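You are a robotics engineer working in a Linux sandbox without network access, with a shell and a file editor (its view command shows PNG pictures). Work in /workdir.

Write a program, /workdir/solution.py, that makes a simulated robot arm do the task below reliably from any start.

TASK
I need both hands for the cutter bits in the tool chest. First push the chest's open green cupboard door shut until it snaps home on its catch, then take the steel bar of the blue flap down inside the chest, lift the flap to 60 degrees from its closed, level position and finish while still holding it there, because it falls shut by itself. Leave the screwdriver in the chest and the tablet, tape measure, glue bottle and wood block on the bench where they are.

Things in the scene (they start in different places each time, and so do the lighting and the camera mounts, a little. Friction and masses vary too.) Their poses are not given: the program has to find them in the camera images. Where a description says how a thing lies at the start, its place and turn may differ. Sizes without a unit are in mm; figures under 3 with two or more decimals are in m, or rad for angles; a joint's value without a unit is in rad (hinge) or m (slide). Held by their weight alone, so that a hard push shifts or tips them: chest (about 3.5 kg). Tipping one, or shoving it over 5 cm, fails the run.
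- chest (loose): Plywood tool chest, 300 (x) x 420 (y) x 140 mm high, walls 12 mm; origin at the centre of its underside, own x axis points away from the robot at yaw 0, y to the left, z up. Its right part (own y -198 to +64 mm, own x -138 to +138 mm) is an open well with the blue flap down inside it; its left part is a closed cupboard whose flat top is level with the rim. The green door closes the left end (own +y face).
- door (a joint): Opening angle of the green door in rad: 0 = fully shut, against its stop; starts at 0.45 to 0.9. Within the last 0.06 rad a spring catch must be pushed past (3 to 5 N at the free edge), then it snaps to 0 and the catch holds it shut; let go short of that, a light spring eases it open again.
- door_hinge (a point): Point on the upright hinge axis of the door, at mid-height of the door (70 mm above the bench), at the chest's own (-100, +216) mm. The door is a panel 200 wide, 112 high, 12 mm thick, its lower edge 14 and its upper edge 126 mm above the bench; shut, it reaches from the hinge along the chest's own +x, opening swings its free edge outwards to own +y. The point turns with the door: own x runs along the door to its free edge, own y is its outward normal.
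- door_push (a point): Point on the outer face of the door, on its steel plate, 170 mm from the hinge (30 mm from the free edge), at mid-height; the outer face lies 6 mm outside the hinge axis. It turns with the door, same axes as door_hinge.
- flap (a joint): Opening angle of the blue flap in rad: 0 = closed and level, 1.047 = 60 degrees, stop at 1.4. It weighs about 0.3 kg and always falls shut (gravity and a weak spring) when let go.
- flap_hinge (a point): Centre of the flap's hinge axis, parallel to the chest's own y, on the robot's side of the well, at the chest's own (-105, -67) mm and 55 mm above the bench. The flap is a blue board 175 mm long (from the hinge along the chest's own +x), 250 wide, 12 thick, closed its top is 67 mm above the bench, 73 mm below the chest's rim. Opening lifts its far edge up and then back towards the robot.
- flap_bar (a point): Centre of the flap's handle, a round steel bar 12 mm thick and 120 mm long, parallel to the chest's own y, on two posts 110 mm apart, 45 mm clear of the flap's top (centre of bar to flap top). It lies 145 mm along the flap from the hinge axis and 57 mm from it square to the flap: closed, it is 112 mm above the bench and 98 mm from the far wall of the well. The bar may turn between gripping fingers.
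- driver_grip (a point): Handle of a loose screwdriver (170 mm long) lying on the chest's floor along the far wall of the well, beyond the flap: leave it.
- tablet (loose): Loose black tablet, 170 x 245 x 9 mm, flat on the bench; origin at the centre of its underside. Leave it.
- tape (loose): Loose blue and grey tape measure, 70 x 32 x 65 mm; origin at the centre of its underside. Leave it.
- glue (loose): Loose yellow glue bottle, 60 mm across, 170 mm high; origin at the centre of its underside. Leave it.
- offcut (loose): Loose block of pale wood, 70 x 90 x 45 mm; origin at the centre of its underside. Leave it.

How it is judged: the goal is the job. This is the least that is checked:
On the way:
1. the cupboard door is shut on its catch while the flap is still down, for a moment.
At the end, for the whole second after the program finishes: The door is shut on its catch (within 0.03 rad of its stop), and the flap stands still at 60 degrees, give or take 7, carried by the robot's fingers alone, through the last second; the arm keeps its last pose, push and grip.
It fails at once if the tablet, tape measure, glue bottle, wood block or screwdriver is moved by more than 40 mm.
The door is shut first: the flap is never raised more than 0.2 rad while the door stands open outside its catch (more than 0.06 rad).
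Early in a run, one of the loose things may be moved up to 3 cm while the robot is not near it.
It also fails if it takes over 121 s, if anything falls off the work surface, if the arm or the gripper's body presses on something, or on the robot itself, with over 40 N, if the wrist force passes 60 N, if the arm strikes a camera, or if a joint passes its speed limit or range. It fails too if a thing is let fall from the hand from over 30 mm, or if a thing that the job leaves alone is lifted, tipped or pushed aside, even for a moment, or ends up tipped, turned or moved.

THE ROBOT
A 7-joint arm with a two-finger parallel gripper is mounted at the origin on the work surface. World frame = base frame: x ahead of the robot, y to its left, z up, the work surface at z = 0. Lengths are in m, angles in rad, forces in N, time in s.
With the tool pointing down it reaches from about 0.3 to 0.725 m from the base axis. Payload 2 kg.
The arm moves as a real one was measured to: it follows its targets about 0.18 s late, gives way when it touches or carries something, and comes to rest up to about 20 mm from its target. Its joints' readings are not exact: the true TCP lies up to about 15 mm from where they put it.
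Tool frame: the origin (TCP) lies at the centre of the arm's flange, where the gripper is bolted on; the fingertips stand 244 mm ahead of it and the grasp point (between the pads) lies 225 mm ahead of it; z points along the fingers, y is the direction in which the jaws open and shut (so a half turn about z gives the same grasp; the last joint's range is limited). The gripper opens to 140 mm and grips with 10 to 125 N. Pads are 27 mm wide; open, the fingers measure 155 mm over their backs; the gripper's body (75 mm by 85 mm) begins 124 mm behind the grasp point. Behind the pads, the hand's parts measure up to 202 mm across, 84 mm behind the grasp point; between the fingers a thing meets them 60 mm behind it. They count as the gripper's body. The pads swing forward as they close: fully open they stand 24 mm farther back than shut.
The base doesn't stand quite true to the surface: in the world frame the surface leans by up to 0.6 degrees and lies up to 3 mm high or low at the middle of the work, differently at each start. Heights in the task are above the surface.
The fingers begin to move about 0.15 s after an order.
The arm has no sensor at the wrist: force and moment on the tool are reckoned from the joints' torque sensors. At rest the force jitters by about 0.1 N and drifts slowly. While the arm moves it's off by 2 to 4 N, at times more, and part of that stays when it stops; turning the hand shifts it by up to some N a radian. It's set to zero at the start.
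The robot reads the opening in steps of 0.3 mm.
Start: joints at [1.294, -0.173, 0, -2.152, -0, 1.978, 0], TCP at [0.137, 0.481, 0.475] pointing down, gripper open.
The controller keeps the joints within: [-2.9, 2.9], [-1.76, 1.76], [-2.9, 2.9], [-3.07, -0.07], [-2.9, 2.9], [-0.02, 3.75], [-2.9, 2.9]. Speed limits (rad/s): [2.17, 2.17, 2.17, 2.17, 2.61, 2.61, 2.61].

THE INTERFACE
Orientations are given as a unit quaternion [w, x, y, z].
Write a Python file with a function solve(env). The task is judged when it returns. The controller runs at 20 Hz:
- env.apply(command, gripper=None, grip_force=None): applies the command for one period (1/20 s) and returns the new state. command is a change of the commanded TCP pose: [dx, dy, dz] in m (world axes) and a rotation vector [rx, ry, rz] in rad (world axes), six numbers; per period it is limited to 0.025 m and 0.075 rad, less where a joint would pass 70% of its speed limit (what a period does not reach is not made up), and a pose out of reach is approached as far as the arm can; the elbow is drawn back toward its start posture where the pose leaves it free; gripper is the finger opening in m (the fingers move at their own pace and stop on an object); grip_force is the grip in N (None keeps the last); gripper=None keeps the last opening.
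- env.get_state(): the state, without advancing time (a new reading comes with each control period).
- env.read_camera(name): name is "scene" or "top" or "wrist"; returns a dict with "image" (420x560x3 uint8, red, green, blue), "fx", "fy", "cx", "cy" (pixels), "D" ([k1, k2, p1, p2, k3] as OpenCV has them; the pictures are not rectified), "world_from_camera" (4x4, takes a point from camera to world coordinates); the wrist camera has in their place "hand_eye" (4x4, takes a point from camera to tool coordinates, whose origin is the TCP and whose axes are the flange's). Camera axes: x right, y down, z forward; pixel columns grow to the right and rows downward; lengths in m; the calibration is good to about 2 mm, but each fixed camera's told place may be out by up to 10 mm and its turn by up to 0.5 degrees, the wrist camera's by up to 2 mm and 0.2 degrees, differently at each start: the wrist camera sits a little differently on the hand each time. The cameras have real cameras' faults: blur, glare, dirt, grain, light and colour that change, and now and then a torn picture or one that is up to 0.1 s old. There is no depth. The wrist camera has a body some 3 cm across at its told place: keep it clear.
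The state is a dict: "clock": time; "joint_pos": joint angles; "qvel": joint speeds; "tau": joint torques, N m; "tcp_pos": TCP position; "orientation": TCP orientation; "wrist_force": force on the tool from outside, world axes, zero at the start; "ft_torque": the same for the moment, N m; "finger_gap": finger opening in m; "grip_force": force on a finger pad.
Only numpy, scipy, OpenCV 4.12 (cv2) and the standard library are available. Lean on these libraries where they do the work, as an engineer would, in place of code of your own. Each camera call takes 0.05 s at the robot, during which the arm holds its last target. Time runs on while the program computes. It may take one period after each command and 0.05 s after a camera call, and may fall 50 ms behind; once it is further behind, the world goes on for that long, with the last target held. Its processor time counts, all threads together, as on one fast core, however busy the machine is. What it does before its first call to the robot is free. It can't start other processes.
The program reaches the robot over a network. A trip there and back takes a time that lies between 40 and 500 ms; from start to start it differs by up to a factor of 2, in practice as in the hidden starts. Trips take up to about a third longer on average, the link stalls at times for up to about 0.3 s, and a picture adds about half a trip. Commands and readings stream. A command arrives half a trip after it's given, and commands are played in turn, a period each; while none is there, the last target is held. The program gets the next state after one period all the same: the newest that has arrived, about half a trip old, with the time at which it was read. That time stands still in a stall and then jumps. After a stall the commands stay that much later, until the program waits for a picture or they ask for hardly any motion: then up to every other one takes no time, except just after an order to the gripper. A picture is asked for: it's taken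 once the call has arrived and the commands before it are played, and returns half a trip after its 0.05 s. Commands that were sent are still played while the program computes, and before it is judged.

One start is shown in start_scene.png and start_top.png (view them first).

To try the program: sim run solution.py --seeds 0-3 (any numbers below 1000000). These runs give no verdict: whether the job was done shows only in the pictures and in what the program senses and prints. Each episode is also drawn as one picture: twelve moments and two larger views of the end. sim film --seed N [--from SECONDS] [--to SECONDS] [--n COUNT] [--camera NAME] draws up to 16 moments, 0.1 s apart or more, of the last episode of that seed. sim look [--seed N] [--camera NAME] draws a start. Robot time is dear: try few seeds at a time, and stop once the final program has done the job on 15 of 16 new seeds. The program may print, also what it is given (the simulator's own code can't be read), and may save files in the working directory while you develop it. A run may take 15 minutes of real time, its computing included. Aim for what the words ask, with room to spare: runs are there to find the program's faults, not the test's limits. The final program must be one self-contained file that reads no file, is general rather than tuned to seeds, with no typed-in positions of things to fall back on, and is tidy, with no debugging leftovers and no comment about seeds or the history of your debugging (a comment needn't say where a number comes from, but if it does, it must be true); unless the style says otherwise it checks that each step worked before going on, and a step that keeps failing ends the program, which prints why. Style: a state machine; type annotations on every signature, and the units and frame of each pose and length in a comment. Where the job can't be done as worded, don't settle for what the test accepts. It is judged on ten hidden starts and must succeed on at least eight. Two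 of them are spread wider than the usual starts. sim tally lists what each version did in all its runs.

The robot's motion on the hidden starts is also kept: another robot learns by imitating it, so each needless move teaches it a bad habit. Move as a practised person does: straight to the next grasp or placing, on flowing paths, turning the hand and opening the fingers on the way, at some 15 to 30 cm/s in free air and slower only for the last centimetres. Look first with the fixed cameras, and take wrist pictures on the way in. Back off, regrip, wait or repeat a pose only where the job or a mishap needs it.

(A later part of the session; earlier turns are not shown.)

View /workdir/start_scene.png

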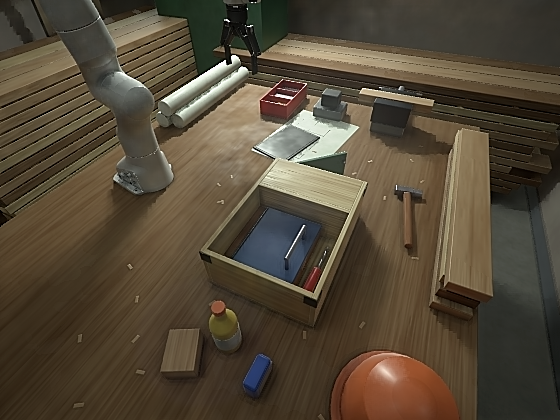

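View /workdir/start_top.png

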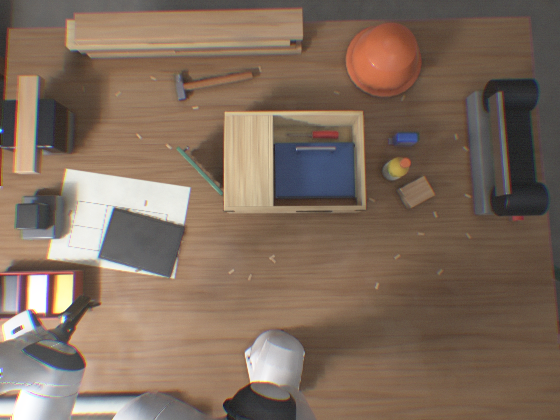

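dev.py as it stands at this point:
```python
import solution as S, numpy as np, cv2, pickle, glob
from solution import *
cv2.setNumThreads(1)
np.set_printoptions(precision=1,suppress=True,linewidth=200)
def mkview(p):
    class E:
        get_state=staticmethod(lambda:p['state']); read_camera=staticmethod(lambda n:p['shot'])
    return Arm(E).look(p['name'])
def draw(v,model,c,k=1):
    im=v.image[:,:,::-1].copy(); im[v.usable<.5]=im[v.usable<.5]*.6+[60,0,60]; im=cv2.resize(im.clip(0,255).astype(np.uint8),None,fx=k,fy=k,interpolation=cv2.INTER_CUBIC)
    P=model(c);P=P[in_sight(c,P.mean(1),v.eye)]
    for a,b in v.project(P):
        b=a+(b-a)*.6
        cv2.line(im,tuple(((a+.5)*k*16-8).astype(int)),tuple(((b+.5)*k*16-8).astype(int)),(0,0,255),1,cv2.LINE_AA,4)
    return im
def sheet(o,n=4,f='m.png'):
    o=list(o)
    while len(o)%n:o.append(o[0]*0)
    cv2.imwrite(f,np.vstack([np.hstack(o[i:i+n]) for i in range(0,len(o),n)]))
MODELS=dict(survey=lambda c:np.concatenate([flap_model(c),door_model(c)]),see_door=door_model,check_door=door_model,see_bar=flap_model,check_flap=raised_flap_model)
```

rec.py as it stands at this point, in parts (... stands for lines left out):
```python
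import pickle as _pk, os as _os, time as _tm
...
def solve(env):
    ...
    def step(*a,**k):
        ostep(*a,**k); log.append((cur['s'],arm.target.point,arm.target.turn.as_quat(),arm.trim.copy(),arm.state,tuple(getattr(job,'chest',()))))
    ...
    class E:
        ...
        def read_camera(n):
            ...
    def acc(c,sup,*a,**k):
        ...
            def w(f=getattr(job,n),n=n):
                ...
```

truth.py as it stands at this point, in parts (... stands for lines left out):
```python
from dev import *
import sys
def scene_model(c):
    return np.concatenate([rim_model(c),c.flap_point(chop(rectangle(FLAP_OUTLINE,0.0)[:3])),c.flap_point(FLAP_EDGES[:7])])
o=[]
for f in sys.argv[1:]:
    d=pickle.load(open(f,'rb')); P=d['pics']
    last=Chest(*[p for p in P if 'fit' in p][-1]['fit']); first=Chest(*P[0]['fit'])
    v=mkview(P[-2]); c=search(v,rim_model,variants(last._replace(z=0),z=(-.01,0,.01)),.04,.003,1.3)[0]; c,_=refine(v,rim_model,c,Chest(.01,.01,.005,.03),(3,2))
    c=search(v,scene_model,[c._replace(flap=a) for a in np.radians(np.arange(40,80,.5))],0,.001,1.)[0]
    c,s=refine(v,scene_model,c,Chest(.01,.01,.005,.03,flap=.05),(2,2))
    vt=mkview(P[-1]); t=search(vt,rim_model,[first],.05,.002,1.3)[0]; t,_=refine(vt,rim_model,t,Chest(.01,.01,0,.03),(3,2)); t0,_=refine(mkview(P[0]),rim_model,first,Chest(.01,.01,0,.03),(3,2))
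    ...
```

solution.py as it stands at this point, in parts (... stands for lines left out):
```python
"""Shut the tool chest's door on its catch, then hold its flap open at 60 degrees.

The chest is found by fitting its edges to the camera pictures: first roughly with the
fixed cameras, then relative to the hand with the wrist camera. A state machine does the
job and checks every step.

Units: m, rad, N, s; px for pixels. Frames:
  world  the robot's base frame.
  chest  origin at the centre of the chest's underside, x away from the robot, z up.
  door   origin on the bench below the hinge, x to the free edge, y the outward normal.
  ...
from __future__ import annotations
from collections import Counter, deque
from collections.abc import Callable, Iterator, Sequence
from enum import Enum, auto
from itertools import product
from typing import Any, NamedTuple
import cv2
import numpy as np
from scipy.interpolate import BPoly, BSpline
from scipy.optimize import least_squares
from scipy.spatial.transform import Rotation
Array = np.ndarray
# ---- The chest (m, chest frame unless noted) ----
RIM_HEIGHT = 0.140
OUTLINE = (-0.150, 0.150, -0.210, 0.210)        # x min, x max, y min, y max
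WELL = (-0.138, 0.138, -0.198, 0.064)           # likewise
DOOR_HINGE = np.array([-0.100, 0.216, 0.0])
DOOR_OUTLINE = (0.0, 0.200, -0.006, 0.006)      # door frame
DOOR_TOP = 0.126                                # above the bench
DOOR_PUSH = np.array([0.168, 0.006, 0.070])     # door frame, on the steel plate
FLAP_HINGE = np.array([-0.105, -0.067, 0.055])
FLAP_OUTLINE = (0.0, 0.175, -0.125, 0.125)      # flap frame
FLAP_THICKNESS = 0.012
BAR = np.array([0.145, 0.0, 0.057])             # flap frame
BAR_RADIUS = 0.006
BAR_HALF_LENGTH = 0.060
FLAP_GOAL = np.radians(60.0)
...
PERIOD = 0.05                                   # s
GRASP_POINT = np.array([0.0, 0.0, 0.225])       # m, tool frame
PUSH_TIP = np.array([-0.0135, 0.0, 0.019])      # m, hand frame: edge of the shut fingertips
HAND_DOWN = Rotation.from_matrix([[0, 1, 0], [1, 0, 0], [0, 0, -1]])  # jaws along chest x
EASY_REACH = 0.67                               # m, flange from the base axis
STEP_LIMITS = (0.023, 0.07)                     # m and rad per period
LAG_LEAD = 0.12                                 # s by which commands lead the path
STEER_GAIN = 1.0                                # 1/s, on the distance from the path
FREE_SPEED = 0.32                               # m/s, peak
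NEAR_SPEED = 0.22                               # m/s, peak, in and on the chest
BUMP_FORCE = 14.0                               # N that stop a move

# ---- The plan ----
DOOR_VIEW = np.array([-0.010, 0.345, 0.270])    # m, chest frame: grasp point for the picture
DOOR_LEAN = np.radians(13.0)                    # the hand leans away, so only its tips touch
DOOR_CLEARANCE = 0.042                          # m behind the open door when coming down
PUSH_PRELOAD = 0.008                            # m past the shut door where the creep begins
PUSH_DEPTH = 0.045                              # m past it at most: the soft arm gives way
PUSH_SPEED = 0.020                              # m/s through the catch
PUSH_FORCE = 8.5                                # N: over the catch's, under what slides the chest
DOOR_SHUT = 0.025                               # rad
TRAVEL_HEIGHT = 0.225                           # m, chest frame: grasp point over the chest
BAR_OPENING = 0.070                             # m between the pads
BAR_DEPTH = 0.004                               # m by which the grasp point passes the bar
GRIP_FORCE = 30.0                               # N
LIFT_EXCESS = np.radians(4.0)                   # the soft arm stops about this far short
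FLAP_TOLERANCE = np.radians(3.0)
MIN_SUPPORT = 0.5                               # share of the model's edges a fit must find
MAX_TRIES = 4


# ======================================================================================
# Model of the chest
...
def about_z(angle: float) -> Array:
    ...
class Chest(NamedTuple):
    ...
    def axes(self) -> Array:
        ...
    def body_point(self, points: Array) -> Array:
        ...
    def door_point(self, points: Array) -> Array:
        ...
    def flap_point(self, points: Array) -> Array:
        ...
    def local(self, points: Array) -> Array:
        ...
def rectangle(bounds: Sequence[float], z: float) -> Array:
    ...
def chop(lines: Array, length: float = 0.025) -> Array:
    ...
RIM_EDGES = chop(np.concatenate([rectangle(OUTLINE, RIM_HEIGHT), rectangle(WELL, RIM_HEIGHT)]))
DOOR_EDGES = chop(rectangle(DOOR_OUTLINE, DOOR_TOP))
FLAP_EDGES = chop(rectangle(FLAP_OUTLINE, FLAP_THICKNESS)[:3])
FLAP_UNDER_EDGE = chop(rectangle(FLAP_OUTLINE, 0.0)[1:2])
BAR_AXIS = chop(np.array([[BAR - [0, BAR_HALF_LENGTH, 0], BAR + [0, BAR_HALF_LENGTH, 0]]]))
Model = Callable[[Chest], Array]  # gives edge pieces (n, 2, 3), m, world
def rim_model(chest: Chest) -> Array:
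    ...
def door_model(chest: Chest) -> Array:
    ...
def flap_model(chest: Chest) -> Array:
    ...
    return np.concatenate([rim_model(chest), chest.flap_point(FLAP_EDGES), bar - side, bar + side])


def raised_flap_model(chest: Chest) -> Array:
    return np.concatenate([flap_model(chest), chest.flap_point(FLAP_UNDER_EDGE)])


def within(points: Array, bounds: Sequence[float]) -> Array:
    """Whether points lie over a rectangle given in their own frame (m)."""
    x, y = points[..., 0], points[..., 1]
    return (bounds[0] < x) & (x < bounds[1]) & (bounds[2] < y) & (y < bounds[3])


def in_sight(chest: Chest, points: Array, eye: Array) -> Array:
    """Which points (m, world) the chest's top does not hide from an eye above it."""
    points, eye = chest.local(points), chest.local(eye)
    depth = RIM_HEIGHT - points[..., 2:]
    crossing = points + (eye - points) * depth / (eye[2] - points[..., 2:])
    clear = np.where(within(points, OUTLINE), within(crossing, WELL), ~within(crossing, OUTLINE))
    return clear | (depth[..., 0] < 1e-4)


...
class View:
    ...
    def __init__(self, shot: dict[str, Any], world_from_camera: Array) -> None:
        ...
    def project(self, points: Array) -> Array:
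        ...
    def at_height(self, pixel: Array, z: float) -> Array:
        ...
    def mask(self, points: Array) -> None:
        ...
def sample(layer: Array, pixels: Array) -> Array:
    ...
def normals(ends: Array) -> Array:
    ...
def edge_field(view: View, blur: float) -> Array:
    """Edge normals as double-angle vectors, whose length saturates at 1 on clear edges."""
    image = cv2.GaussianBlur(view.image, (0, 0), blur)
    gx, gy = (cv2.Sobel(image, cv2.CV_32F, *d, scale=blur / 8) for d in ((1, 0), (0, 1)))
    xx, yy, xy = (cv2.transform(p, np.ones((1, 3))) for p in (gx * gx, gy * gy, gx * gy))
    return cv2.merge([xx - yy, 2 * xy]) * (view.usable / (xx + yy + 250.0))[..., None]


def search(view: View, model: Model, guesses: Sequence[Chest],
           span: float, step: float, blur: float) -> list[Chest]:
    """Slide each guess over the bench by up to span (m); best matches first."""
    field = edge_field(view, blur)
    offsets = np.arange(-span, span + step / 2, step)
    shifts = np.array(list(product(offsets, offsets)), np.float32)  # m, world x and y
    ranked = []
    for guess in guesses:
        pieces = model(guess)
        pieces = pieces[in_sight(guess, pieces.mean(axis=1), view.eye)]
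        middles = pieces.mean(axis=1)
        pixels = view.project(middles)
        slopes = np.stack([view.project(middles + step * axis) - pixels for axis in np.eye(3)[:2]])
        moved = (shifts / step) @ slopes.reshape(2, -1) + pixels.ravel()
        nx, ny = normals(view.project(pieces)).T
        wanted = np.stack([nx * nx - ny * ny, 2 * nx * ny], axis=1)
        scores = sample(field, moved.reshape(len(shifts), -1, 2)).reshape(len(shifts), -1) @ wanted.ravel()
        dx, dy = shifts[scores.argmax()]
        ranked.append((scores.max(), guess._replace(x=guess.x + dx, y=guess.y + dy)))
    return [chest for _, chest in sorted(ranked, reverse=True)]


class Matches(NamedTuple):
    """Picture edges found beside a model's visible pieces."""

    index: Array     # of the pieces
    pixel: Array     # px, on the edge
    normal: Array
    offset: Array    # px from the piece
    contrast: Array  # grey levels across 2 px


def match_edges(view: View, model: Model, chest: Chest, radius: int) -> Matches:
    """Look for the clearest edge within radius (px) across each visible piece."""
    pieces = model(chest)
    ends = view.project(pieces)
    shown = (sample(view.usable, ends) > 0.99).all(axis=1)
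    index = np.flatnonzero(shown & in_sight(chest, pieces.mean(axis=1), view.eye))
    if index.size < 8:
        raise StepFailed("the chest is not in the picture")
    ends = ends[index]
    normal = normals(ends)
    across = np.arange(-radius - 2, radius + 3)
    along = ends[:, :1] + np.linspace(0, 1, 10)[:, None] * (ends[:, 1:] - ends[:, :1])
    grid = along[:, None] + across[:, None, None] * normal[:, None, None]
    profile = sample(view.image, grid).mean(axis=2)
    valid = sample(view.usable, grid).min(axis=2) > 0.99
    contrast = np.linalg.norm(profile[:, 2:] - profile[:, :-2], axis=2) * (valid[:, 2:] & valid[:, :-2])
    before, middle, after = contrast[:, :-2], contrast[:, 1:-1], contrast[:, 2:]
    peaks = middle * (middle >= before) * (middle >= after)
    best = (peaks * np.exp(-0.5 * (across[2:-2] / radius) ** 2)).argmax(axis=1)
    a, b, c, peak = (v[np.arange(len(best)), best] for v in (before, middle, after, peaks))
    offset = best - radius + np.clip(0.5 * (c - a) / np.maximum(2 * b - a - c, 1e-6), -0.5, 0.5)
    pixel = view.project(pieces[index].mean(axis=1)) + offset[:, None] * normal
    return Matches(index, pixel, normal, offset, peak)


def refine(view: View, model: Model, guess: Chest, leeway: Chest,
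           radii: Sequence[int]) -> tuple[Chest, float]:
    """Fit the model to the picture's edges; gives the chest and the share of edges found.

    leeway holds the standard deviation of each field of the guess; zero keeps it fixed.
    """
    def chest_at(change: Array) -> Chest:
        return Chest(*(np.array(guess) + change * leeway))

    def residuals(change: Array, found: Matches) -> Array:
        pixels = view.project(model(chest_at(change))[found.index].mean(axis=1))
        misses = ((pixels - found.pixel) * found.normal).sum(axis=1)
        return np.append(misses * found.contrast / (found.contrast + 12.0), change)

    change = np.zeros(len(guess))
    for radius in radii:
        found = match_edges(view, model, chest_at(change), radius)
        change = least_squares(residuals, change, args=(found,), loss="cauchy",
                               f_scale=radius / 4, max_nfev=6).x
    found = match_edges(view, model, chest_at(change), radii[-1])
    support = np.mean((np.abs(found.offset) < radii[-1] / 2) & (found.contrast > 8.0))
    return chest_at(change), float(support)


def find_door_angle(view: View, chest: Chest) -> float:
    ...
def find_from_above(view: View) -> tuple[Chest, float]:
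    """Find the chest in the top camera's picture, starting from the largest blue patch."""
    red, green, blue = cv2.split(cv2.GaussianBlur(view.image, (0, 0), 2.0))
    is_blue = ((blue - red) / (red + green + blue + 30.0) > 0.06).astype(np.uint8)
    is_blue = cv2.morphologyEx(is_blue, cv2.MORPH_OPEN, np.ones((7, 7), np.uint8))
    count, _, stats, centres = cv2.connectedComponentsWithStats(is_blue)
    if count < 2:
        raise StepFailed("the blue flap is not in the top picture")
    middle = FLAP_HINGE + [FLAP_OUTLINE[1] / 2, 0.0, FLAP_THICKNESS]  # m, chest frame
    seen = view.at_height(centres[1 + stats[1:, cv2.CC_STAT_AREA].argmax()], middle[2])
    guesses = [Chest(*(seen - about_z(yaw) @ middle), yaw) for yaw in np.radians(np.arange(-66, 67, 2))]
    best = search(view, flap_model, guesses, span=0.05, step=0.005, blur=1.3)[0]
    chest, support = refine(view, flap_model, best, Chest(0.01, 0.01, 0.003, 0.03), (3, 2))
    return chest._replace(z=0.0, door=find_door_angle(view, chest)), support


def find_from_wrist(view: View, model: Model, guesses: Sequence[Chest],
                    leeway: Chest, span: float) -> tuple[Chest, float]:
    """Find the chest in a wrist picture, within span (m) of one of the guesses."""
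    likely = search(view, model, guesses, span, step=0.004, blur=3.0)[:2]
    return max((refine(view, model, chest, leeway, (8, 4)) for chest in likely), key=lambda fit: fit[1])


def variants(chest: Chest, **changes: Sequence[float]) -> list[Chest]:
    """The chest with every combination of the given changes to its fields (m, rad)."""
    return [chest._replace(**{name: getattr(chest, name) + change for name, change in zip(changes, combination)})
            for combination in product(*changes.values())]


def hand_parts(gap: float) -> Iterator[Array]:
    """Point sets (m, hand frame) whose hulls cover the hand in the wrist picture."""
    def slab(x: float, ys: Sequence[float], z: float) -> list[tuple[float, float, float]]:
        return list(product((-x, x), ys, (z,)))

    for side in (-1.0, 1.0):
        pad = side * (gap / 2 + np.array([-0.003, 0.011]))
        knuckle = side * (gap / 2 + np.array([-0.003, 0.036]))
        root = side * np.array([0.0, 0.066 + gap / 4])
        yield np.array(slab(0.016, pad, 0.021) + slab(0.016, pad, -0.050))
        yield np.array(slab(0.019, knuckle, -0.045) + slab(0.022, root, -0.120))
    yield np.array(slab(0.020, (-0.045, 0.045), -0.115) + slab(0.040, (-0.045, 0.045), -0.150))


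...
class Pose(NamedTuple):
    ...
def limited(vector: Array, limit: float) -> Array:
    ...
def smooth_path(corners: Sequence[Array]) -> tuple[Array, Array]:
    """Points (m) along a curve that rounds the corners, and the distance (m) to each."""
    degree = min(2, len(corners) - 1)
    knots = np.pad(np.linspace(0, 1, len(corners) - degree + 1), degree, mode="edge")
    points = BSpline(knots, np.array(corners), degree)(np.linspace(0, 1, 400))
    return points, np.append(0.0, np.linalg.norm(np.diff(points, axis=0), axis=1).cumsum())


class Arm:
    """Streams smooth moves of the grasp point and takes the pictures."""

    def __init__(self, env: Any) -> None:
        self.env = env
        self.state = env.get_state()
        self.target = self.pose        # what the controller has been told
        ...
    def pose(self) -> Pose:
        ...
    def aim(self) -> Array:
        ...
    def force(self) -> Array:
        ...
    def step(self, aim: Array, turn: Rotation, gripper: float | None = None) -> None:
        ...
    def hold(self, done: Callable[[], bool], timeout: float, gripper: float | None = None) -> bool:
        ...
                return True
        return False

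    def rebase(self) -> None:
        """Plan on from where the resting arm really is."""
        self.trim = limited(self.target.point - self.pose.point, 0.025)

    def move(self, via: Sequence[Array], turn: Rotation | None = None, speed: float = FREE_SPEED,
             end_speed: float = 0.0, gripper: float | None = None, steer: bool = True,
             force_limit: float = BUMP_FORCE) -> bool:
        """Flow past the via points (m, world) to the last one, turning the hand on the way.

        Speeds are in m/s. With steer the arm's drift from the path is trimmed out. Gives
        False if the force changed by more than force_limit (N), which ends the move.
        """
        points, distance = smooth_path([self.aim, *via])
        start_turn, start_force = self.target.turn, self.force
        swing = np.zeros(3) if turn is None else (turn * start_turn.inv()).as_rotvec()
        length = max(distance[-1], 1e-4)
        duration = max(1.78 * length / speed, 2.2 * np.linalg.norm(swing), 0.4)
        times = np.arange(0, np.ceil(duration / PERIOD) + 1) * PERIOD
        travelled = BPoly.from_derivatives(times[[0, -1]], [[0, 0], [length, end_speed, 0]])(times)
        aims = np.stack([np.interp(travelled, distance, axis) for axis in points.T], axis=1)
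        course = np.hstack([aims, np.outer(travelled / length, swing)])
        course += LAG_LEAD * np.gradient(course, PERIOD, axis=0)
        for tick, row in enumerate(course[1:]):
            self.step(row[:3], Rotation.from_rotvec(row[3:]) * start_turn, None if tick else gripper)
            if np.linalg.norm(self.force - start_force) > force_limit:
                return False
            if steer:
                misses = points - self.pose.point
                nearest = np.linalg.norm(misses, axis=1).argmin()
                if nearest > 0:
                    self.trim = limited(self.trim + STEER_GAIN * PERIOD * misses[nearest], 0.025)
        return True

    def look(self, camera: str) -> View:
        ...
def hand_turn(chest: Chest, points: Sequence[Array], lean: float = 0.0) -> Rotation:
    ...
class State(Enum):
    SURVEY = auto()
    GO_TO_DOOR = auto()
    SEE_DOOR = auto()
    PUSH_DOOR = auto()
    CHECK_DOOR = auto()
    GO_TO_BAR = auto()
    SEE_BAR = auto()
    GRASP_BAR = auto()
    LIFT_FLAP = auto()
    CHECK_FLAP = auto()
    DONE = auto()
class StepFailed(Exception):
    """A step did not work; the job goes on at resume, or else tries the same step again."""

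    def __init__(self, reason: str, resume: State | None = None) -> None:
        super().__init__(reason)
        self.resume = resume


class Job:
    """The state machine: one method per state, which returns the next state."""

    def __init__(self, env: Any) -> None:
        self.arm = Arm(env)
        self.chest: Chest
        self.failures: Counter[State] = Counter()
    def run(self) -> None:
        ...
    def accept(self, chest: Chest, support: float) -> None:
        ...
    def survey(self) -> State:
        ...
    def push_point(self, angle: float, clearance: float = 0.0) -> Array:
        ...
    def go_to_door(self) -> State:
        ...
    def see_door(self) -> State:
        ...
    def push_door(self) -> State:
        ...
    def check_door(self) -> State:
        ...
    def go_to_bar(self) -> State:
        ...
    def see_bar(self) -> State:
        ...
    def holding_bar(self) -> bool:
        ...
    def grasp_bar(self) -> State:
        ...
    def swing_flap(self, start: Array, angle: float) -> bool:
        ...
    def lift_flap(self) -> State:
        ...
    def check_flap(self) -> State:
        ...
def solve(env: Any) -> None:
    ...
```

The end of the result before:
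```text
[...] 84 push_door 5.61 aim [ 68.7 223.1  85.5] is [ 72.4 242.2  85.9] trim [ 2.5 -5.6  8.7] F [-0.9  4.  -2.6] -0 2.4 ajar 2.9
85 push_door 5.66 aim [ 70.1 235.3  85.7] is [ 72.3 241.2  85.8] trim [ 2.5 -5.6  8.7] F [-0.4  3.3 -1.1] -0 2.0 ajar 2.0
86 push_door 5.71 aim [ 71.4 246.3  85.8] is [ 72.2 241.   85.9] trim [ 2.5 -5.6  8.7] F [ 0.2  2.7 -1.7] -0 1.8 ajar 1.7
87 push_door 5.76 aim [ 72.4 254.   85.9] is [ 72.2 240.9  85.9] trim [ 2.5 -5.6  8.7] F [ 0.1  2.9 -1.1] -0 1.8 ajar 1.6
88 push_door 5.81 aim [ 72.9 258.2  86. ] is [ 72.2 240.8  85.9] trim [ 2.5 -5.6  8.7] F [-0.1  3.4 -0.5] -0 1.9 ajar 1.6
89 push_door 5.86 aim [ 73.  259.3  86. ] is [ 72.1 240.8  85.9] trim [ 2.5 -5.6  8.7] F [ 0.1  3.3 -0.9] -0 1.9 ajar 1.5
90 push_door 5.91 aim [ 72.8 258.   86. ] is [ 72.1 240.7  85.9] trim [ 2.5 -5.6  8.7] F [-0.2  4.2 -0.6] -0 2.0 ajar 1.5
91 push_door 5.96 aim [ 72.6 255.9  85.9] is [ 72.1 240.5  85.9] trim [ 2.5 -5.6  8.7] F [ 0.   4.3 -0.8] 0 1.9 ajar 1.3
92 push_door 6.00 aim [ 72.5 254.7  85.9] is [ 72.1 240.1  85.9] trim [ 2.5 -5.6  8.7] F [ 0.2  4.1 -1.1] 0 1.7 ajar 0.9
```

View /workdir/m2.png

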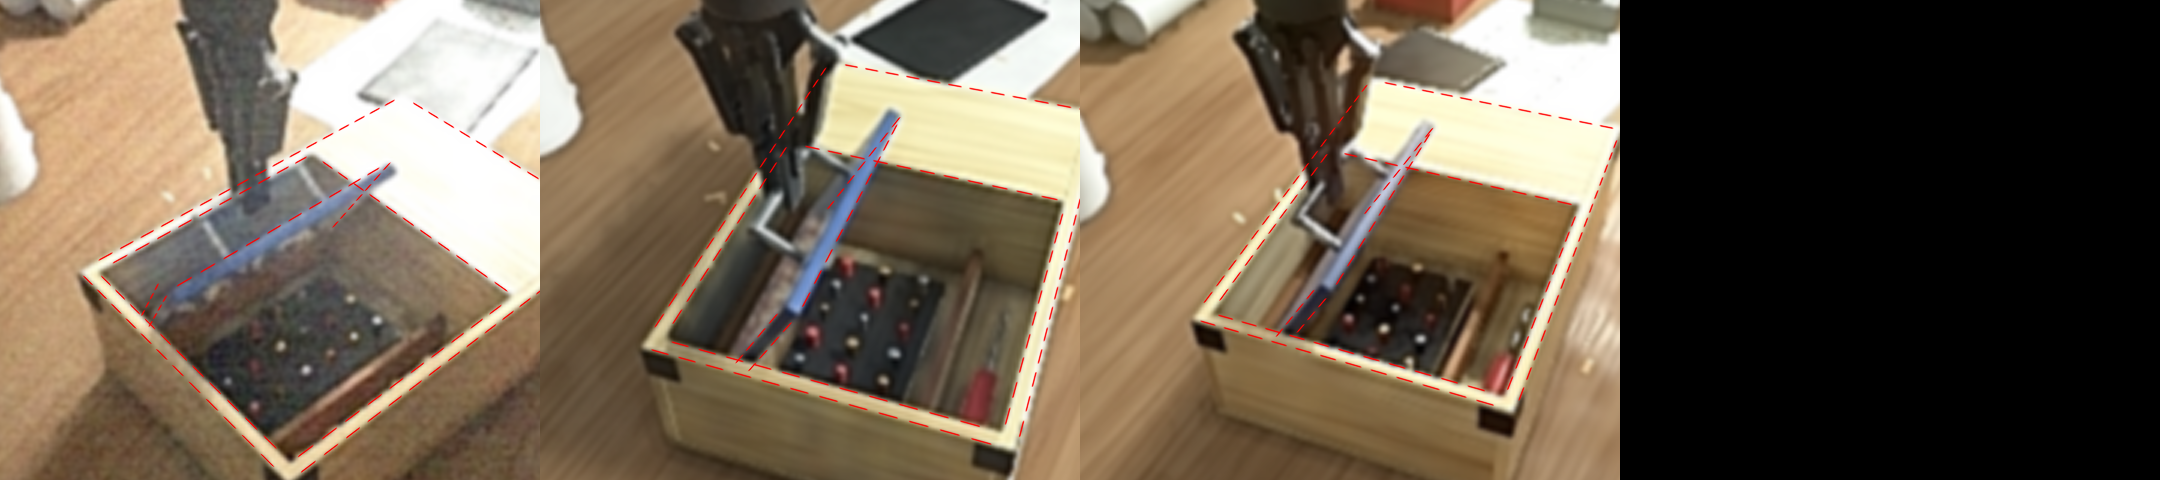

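```bash
cd /workdir; cat > edit.py <<'E'
import re
s=open('solution.py').read()
def rep(a,b):
    global s
    assert s.count(a)==1,(s.count(a),a); s=s.replace(a,b)
def between(a,b,new):
    global s
    i=s.index(a); j=s.index(b,i) if b else len(s); s=s[:i]+new+s[j:]
rep("first roughly with the\nfixed cameras,","first roughly with a\nfixed camera,")
rep("[0.168, 0.006, 0.070]","[0.164, 0.006, 0.074]")
between("STEER_GAIN","FREE_SPEED","")
rep("NEAR_SPEED = 0.22 ","NEAR_SPEED = 0.25 ")
between("PUSH_PRELOAD =","DOOR_SHUT =",'''PUSH_PRELOAD = 0.012                            # m aimed past the shut door as the creep begins
PUSH_DEPTH = 0.055                              # m aimed past it at most: the soft arm gives way
PUSH_SPEED = 0.025                              # m/s through the catch
PUSH_FORCE = 7.5                                # N: over the catch's, under what slides the chest
''')
between("BAR_DEPTH =","GRIP_FORCE =","")
rep("LIFT_EXCESS = np.radians(4.0)                   # the soft arm stops about this far short\nFLAP_TOLERANCE = np.radians(3.0)",
    "FLAP_SLACK = np.radians(4.0)                    # friction stops the arm about this far short\nFLAP_TOLERANCE = np.radians(3.5)")
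rep('''def within(points: Array, bounds: Sequence[float]) -> Array:
    """Whether points lie over a rectangle given in their own frame (m)."""
    x, y = points[..., 0], points[..., 1]
    return (bounds[0] < x) & (x < bounds[1]) & (bounds[2] < y) & (y < bounds[3])
''','''def within(points: Array, bounds: Sequence[float], margin: float = 0.0) -> Array:
    """Whether points lie over a rectangle in their own frame, widened by margin (m)."""
    xy = points[..., :2]
    return ((xy + margin > bounds[0::2]) & (xy - margin < bounds[1::2])).all(axis=-1)
''')
rep("clear = np.where(within(points, OUTLINE), within(crossing, WELL), ~within(crossing, OUTLINE))",
    "clear = np.where(within(points, OUTLINE), within(crossing, WELL), ~within(crossing, OUTLINE, 0.003))")
between("def search(","class Matches",'''def search(view: View, model: Model, guesses: Sequence[Chest], span: float, blur: float) -> list[Chest]:
    """Slide each guess over the bench by up to span (m); best matches first.

    The picture is blurred by blur (px), and the guesses move in steps to suit.
    """
    field = edge_field(view, blur)
    pixel_size = abs(view.eye[2] - RIM_HEIGHT) / view.focal[0]  # m at the rim
    step = 1.4 * blur * pixel_size
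    count = round(span / step)
    shifts = np.mgrid[-count:count + 1, -count:count + 1].reshape(2, -1).T.astype(np.float32)  # steps
    penalty = ((shifts / count) ** 2).sum(axis=1)
    ranked = []
    for guess in guesses:
        pieces = model(guess)
        middles = pieces.mean(axis=1)
        pixels = view.project(middles)
        near = (np.abs(pixels - view.centre) < view.centre + span / pixel_size).all(axis=1)
        keep = near & in_sight(guess, middles, view.eye)
        if not keep.any():
            raise StepFailed("the chest is not in the picture")
        slopes = [(view.project(middles + step * axis) - pixels)[keep].ravel() for axis in np.eye(3)[:2]]
        moved = shifts @ np.float32(slopes) + np.float32(pixels[keep].ravel())
        nx, ny = normals(view.project(pieces[keep])).T
        wanted = np.stack([nx * nx - ny * ny, 2 * nx * ny], axis=1, dtype=np.float32).ravel()
        scores = sample(field, moved.reshape(len(shifts), -1, 2)).reshape(moved.shape) @ wanted - penalty
        dx, dy = step * shifts[scores.argmax()]
        ranked.append((scores.max(), guess._replace(x=guess.x + dx, y=guess.y + dy)))
    return [chest for _, chest in sorted(ranked, reverse=True)]


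''')
rep("    contrast: Array  # grey levels across 2 px\n","    contrast: Array  # grey levels across 2 px\n    glare: Array     # whether the picture is burnt out white there\n")
rep("return Matches(index, pixel, normal, offset, peak)","return Matches(index, pixel, normal, offset, peak, profile[..., :2].min(axis=(1, 2)) > 245)")
rep('''    support = np.mean((np.abs(found.offset) < radii[-1] / 2) & (found.contrast > 8.0))
    return chest_at(change), float(support)''','''    hits = (np.abs(found.offset) < radii[-1] / 2) & (found.contrast > 8.0)
    return chest_at(change), hits.sum() / max(np.sum(hits | ~found.glare), len(hits) / 2)''')
rep("span=0.05, step=0.005, blur=1.3","span=0.05, blur=1.3")
rep("span, step=0.004, blur=3.0","span, blur=3.0")
rep("in the top camera's picture","in a fixed camera's picture")
rep("not in the top picture","not in the picture")
rep("def variants(",'''def find_open_door(view: View, chest: Chest) -> tuple[Chest, float]:
    """Find chest and door in a wrist picture; by the rim alone if the door is not as expected."""
    guesses = variants(chest, z=np.arange(-0.018, 0.019, 0.009), yaw=(-0.025, 0.0, 0.025))
    leeway = Chest(0.01, 0.01, 0.01, 0.03, door=0.05)
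    chest, support = find_from_wrist(view, door_model, guesses, leeway, span=0.06)
    if support >= MIN_SUPPORT and abs(find_door_angle(view, chest) - chest.door) < 0.12:
        return chest, support
    chest, _ = find_from_wrist(view, rim_model, guesses, leeway, span=0.06)
    return refine(view, door_model, chest._replace(door=find_door_angle(view, chest)), leeway, (12, 8, 4))


def variants(''')
between("        pad = side *","\n\n# ====",'''        pad = side * (gap / 2 + np.array([-0.003, 0.011]))
        knuckle = side * (gap / 2 + np.array([-0.003, 0.032]))
        root = side * np.array([0.0, 0.058 + gap / 4])
        yield np.array(slab(0.016, pad, 0.021) + slab(0.016, pad, -0.050))
        yield np.array(slab(0.015, knuckle, -0.047) + slab(0.012, root, -0.120))
    yield np.array(slab(0.018, (-0.045, 0.045), -0.120))
''')
between("class Arm:","    def look(",'''def never() -> bool:
    return False


class Arm:
    """Streams smooth moves of the grasp point and takes the pictures."""

    def __init__(self, env: Any) -> None:
        self.env = env
        self.state = env.get_state()
        self.target = self.pose  # what the controller has been told
        self.forces = deque([self.state["wrist_force"]], maxlen=3)

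    @property
    def pose(self) -> Pose:
        """The newest measured pose."""
        turn = Rotation.from_quat(np.roll(self.state["orientation"], -1))
        return Pose(self.state["tcp_pos"] + turn.apply(GRASP_POINT), turn)

    @property
    def force(self) -> Array:
        """The force on the hand (N, world), averaged over the last readings."""
        return np.mean(self.forces, axis=0)

    def step(self, goal: Pose, gripper: float | None = None) -> None:
        """Command one period toward goal; gripper is an opening (m)."""
        flange = self.target.point - self.target.turn.apply(GRASP_POINT)
        swing = limited((goal.turn * self.target.turn.inv()).as_rotvec(), STEP_LIMITS[1])
        turn = Rotation.from_rotvec(swing) * self.target.turn
        shift = limited(goal.point - turn.apply(GRASP_POINT) - flange, STEP_LIMITS[0])
        self.target = Pose(flange + shift + turn.apply(GRASP_POINT), turn)
        self.state = self.env.apply(np.append(shift, swing), gripper=gripper,
                                    grip_force=None if gripper is None else GRIP_FORCE)
        self.forces.append(self.state["wrist_force"])

    def wait(self, timeout: float, until: Callable[[], bool] = never, gripper: float | None = None) -> bool:
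        """Keep the target for timeout (s), or until the condition holds; gives whether it does."""
        for tick in range(round(timeout / PERIOD)):
            self.step(self.target, None if tick else gripper)
            if until():
                return True
        return False

    def move(self, via: Sequence[Array], turn: Rotation | None = None, speed: float = FREE_SPEED,
             end_speed: float = 0.0, gripper: float | None = None,
             until: Callable[[], bool] | None = None) -> bool:
        """Flow past the via points (m, world) to the last one, turning the hand on the way.

        Speeds are in m/s. The move is cut short, and gives False, when until() holds; by
        default that is when the hand bumps into something.
        """
        points, distance = smooth_path([self.target.point, *via])
        start_turn, start_force = self.target.turn, self.force
        until = until or (lambda: np.linalg.norm(self.force - start_force) > BUMP_FORCE)
        swing = np.zeros(3) if turn is None else (turn * start_turn.inv()).as_rotvec()
        length = max(distance[-1], 1e-4)
        duration = max(1.78 * length / speed, 2.2 * np.linalg.norm(swing), 0.4)  # peak speed = 1.78 x mean
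        times = np.arange(np.ceil(duration / PERIOD) + 1) * PERIOD
        travelled = BPoly.from_derivatives(times[[0, -1]], [[0, 0], [length, end_speed, 0]])(times)
        course = np.column_stack([*(np.interp(travelled, distance, axis) for axis in points.T),
                                  np.outer(travelled / length, swing)])
        course += LAG_LEAD * np.gradient(course, PERIOD, axis=0)
        for tick, row in enumerate(course[1:]):
            self.step(Pose(row[:3], Rotation.from_rotvec(row[3:]) * start_turn), None if tick else gripper)
            if until():
                return False
        return True

''')
between("class Job:",None,'''class CatchFeeler:
    """Tells when to stop pushing: the catch has snapped, or the push has gone far enough.

    The catch first loads the finger pads and then, as the door snaps ahead, unloads them.
    """

    def __init__(self, arm: Arm, chest: Chest, force_limit: float) -> None:
        self.arm, self.chest, self.force_limit = arm, chest, force_limit  # N
        self.free_force = arm.force  # N, world: the reading before the catch is met
        self.peak_load = 0.0         # N on a pad
        self.snapped = False

    def __call__(self) -> bool:
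        pose, load = self.arm.pose, self.arm.state["grip_force"]
        tip = self.chest.local(pose.point + pose.turn.apply(PUSH_TIP))
        ajar = tip[1] - DOOR_HINGE[1] - DOOR_PUSH[1]  # m from the shut door
        if ajar > 0.03:
            self.free_force = 0.8 * self.free_force + 0.2 * self.arm.force
            return bool(np.linalg.norm(self.arm.force) > BUMP_FORCE)
        self.peak_load = max(self.peak_load, load)
        self.snapped = self.peak_load > 1.0 and load < 0.25 * self.peak_load
        push = (self.arm.force - self.free_force) @ self.chest.axes[:, 1]
        return bool(self.snapped or push > self.force_limit or ajar < -0.018)


class Job:
    """The state machine: one method per state, which returns the next state."""

    def __init__(self, env: Any) -> None:
        self.arm = Arm(env)
        self.chest: Chest
        self.felt_snap = False
        self.swing_sense = 1.0  # +1 if the flap was last moved up, -1 if down
        self.failures: Counter[State] = Counter()

    def run(self) -> None:
        state = State.SURVEY
        while state is not State.DONE:
            try:
                state = getattr(self, state.name.lower())()
            except StepFailed as failure:
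                self.failures[state] += 1
                if self.failures[state] >= MAX_TRIES:
                    print(f"Giving up: {state.name} failed {MAX_TRIES} times: {failure}")
                    return
                print(f"{state.name}: {failure}; trying again")
                state = failure.resume or state
        print(f"Done: door shut, flap held at {np.degrees(self.chest.flap):.1f} degrees")

    def accept(self, chest: Chest, support: float) -> None:
        """Take over a fit if enough of the picture agrees with it."""
        if support < MIN_SUPPORT:
            raise StepFailed(f"only {support:.0%} of the chest's edges found in the picture")
        self.chest = chest

    def survey(self) -> State:
        camera = ("top", "top", "scene", "scene")[self.failures[State.SURVEY]]
        self.accept(*find_from_above(self.arm.look(camera)))
        return State.GO_TO_DOOR

    # ---- The door ----

    def push_point(self, angle: float, clearance: float = 0.0) -> Array:
        """The point (m, world) that lies clearance (m) outside the plate of the door at angle."""
        return self.chest._replace(door=angle).door_point(DOOR_PUSH + [0.0, clearance, 0.0])

    def hand_is_low(self) -> bool:
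        return bool(self.chest.local(self.arm.target.point)[2] < RIM_HEIGHT + 0.04)

    def go_to_door(self) -> State:
        spot = self.chest.body_point(DOOR_VIEW)
        rise = [np.append(self.arm.pose.point[:2], spot[2])] if self.hand_is_low() else []
        if not self.arm.move([*rise, spot], hand_turn(self.chest, [spot], DOOR_LEAN), gripper=0.0):
            raise StepFailed("bumped into something on the way to the door")
        return State.SEE_DOOR

    def see_door(self) -> State:
        self.accept(*find_open_door(self.arm.look("wrist"), self.chest))
        return State.PUSH_DOOR

    def push_door(self) -> State:
        """Come down behind the door, sweep it round, ease it through the catch and let off."""
        arm, chest = self.arm, self.chest
        outward = chest.axes[:, 1]
        tips = [self.push_point(0.0, -PUSH_PRELOAD)]  # m, world: the fingertips' way
        if not self.hand_is_low():
            behind = self.push_point(chest.door, DOOR_CLEARANCE)
            arc = np.linspace(chest.door, 0.0, 2 + int(abs(chest.door) / 0.25))[1:-1]
            tips = [behind + [0.0, 0.0, 0.11], behind, self.push_point(chest.door, -0.01),
                    *map(self.push_point, arc), *tips]
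        turn = hand_turn(chest, tips, DOOR_LEAN)
        feeler = CatchFeeler(arm, chest, PUSH_FORCE + 1.5 * self.failures[State.CHECK_DOOR])
        if arm.move([tip - turn.apply(PUSH_TIP) for tip in tips], turn, NEAR_SPEED, PUSH_SPEED, until=feeler):
            for _ in range(round((PUSH_DEPTH - PUSH_PRELOAD) / PUSH_SPEED / PERIOD)):
                arm.step(Pose(arm.target.point - PUSH_SPEED * PERIOD * outward, turn))
                if feeler():
                    break
        self.felt_snap = feeler.snapped
        to_go = (arm.pose.point + turn.apply(PUSH_TIP) - self.push_point(0.0)) @ outward  # m
        if to_go > 0.03:
            arm.move([arm.pose.point + [0.0, 0.0, 0.02]], until=never)
            raise StepFailed("met something before the door was shut", State.GO_TO_DOOR)
        arm.move([arm.target.point + ((arm.pose.point - arm.target.point) @ outward + 0.012) * outward], until=never)
        return State.CHECK_DOOR

    def check_door(self) -> State:
        view = self.arm.look("wrist")
        guesses = variants(self.chest._replace(door=0.0), door=np.arange(-0.015, 0.3, 0.015))
        leeway = Chest(0.01, 0.01, 0.003, 0.015, door=0.05)
        chest, support = find_from_wrist(view, door_model, guesses, leeway, span=0.035)
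        if support < MIN_SUPPORT and self.felt_snap:
            return State.GO_TO_BAR
        self.accept(chest, support)
        if chest.door > DOOR_SHUT:
            raise StepFailed(f"the door is still {chest.door:.2f} rad open", State.PUSH_DOOR)
        return State.GO_TO_BAR

    # ---- The flap ----

    def go_to_bar(self) -> State:
        self.chest = self.chest._replace(flap=0.0)
        height = self.chest.z + TRAVEL_HEIGHT
        spot = np.append(self.chest.flap_point(BAR)[:2], height)
        rise = np.append((self.arm.target.point + 0.01 * self.chest.axes[:, 1])[:2], height + 0.01)
        if not self.arm.move([rise, (rise + spot) / 2, spot], hand_turn(self.chest, [spot]), gripper=BAR_OPENING):
            raise StepFailed("bumped into something on the way to the bar")
        return State.SEE_BAR

    def see_bar(self) -> State:
        view = self.arm.look("wrist")
        guesses = variants(self.chest, z=np.arange(-0.024, 0.017, 0.008), yaw=(-0.025, 0.0, 0.025))
        self.accept(*find_from_wrist(view, flap_model, guesses, Chest(0.01, 0.01, 0.01, 0.03), span=0.045))
        return State.GRASP_BAR

    def holding_bar(self) -> bool:
        state = self.arm.state
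        return abs(state["finger_gap"] - 2 * BAR_RADIUS) < 0.006 and state["grip_force"] > GRIP_FORCE / 2

    def grasp_bar(self) -> State:
        arm, bar = self.arm, self.chest.flap_point(BAR)

        def at_bar() -> bool:
            return bool(np.linalg.norm(arm.pose.point - bar) < 0.018)

        if not arm.move([bar + [0.0, 0.0, 0.05], bar], hand_turn(self.chest, [bar]), NEAR_SPEED):
            raise StepFailed("bumped into something on the way down to the bar", State.GO_TO_BAR)
        if not arm.wait(1.2, at_bar):
            arm.move([arm.target.point + limited(bar - arm.pose.point, 0.025)])
            if not arm.wait(1.2, at_bar):
                raise StepFailed("the hand did not reach the bar", State.GO_TO_BAR)
        if not arm.wait(2.0, self.holding_bar, gripper=0.0):
            arm.wait(0.6, gripper=BAR_OPENING)
            raise StepFailed("the fingers missed the bar", State.GO_TO_BAR)
        return State.LIFT_FLAP

    def swing_flap(self, start: Array, angle: float) -> None:
        """Carry the bar along its arc by angle (rad), aiming from start (m, world), and settle."""
        arm, chest = self.arm, self.chest
        arc = np.array([chest._replace(flap=chest.flap + a).flap_point(BAR) for a in np.linspace(0.0, angle, 13)])
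        held_at = arm.pose.point
        if not arm.move(list(start + arc[1:] - arc[0]), speed=NEAR_SPEED):
            arm.move([arm.pose.point], until=never)
        arm.wait(0.4)
        x, _, z = chest.local(arc[0] + arm.pose.point - held_at) - FLAP_HINGE
        self.chest = chest._replace(flap=np.arctan2(z, x) - np.arctan2(BAR[2], BAR[0]))
        self.swing_sense = np.sign(angle)

    def lift_flap(self) -> State:
        self.swing_flap(self.arm.pose.point, FLAP_GOAL + FLAP_SLACK)
        return State.CHECK_FLAP

    def check_flap(self) -> State:
        view = self.arm.look("wrist")
        if not self.holding_bar():
            raise StepFailed("the bar slipped out of the fingers", State.GO_TO_BAR)
        guesses = variants(self.chest, flap=np.radians(np.arange(-10, 20, 1.25)))
        leeway = Chest(0.01, 0.01, 0.005, 0.03, flap=0.05)
        self.accept(*find_from_wrist(view, raised_flap_model, guesses, leeway, span=0.025))
        error = FLAP_GOAL - self.chest.flap
        if abs(error) <= FLAP_TOLERANCE:
            return State.DONE
        reversing = np.sign(error) != self.swing_sense
        self.swing_flap(self.arm.target.point, error + reversing * np.sign(error) * FLAP_SLACK)
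        raise StepFailed(f"the flap stood at {np.degrees(FLAP_GOAL - error):.1f} degrees")


def solve(env: Any) -> None:
    cv2.setNumThreads(1)
    Job(env).run()
''')
open('solution.py','w').write(s)
E
python3 edit.py; sed -i 's/arm.trim.copy()/np.zeros(3)/' rec.py; sed -i 's/,\.04,\.003,1\.3)/,.04,1.3)/; s/,0,\.001,1\.)/,.003,1.)/; s/,\.05,\.002,1\.3)/,.05,1.)/' truth.py
cat > replay.py <<'E'
from dev import *
import sys,time
def refit(p,prior=None):
    class E:
        get_state=staticmethod(lambda:p['state']); read_camera=staticmethod(lambda n:p['shot'])
    j=Job(E); out={}
    if p['prior']: j.chest=Chest(*(p['prior'] if prior is None else prior))
    class Stop(Exception):pass
    def acc(c,s): out['r']=(c,s); raise Stop
    j.accept=acc
    try: getattr(j,p['step'])()
    except Stop: pass
    return out['r']
if __name__=='__main__':
    o=[]
    for f in sys.argv[1:]:
        for p in pickle.load(open(f,'rb'))['pics']:
            if 'fit' not in p: continue
            t=time.process_time(); c,s=refit(p); t=time.process_time()-t
            print(f[5:],f"{p['step']:10s}",(np.array(c)-p['fit'])*1e3,f"door {c.door:.3f} sup {s:.2f} was {p['sup']:.2f} cpu {t:.2f}")
            if p['name']=='wrist':o.append(draw(mkview(p),MODELS[p['step']],c))
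    sheet(o[:16])
E
python3 replay.py data/r_17*
```

View /workdir/m.png

```text
r_17656_6251.pkl survey     [-0.  0.  0.  0.  0.  0.] door 0.690 sup 0.90 was 0.90 cpu 0.24
r_17656_6251.pkl see_door   [-0.   0.   0.1 -0.  -0.1  0. ] door 0.692 sup 1.00 was 1.00 cpu 0.13
r_17656_6251.pkl check_door [-0.1 -0.   0.  -0.2 -0.1  0. ] door -0.011 sup 1.00 was 1.00 cpu 0.13
r_17656_6251.pkl see_bar    [ 0.  -0.  -0.1 -0.1  0.   0. ] door -0.011 sup 0.93 was 0.96 cpu 0.16
r_17656_6251.pkl check_flap [ 0.2 -0.1 -0.2 -0.6  0.  -0.2] door -0.011 sup 0.89 was 0.90 cpu 0.16
r_17656_6251.pkl check_flap [ 0.2 -0.1 -0.2 -1.   0.  -1.3] door -0.011 sup 0.94 was 0.96 cpu 0.16
r_17658_6252.pkl survey     [0. 0. 0. 0. 0. 0.] door 0.750 sup 0.87 was 0.87 cpu 0.22
r_17658_6252.pkl see_door   [ 0.  0.  0.  0. -0.  0.] door 0.743 sup 0.91 was 0.91 cpu 0.13
r_17658_6252.pkl check_door [-19.1  -2.1   2.5   3.1   0.5   0. ] door -0.017 sup 0.87 was 0.82 cpu 0.12
r_17658_6252.pkl see_bar    [-0.  -0.1 -0.2  0.4  0.   0. ] door -0.017 sup 0.89 was 0.81 cpu 0.16
r_17658_6252.pkl check_flap [ 0.1 -0.1 -0.1 -0.7  0.   0.1] door -0.017 sup 0.90 was 0.84 cpu 0.16
r_17666_6249.pkl survey     [0. 0. 0. 0. 0. 0.] door 0.670 sup 0.86 was 0.86 cpu 0.21
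r_17666_6249.pkl see_door   [ 0.1 -0.1 -0.3 -1.1  3.6  0. ] door 0.681 sup 0.75 was 0.72 cpu 0.09
r_17666_6249.pkl check_door [-0.7  0.6  0.3 -3.2 -1.   0. ] door -0.013 sup 0.82 was 0.82 cpu 0.08
r_17666_6249.pkl see_bar    [-0.1 -0.2 -0.4  0.8  0.   0. ] door -0.012 sup 0.95 was 0.65 cpu 0.10
r_17666_6249.pkl check_flap [ -0.2  -0.1   0.2  -0.    0.  -65.9] door -0.012 sup 0.78 was 0.69 cpu 0.10
r_17666_6249.pkl check_flap [ 0.1 -0.1 -0.1 -0.4  0.   0.3] door -0.012 sup 0.75 was 0.65 cpu 0.10
r_17666_6249.pkl check_flap [ 0.1 -0.1 -0.2 -1.1  0.  -0.8] door -0.012 sup 0.84 was 0.71 cpu 0.10
```

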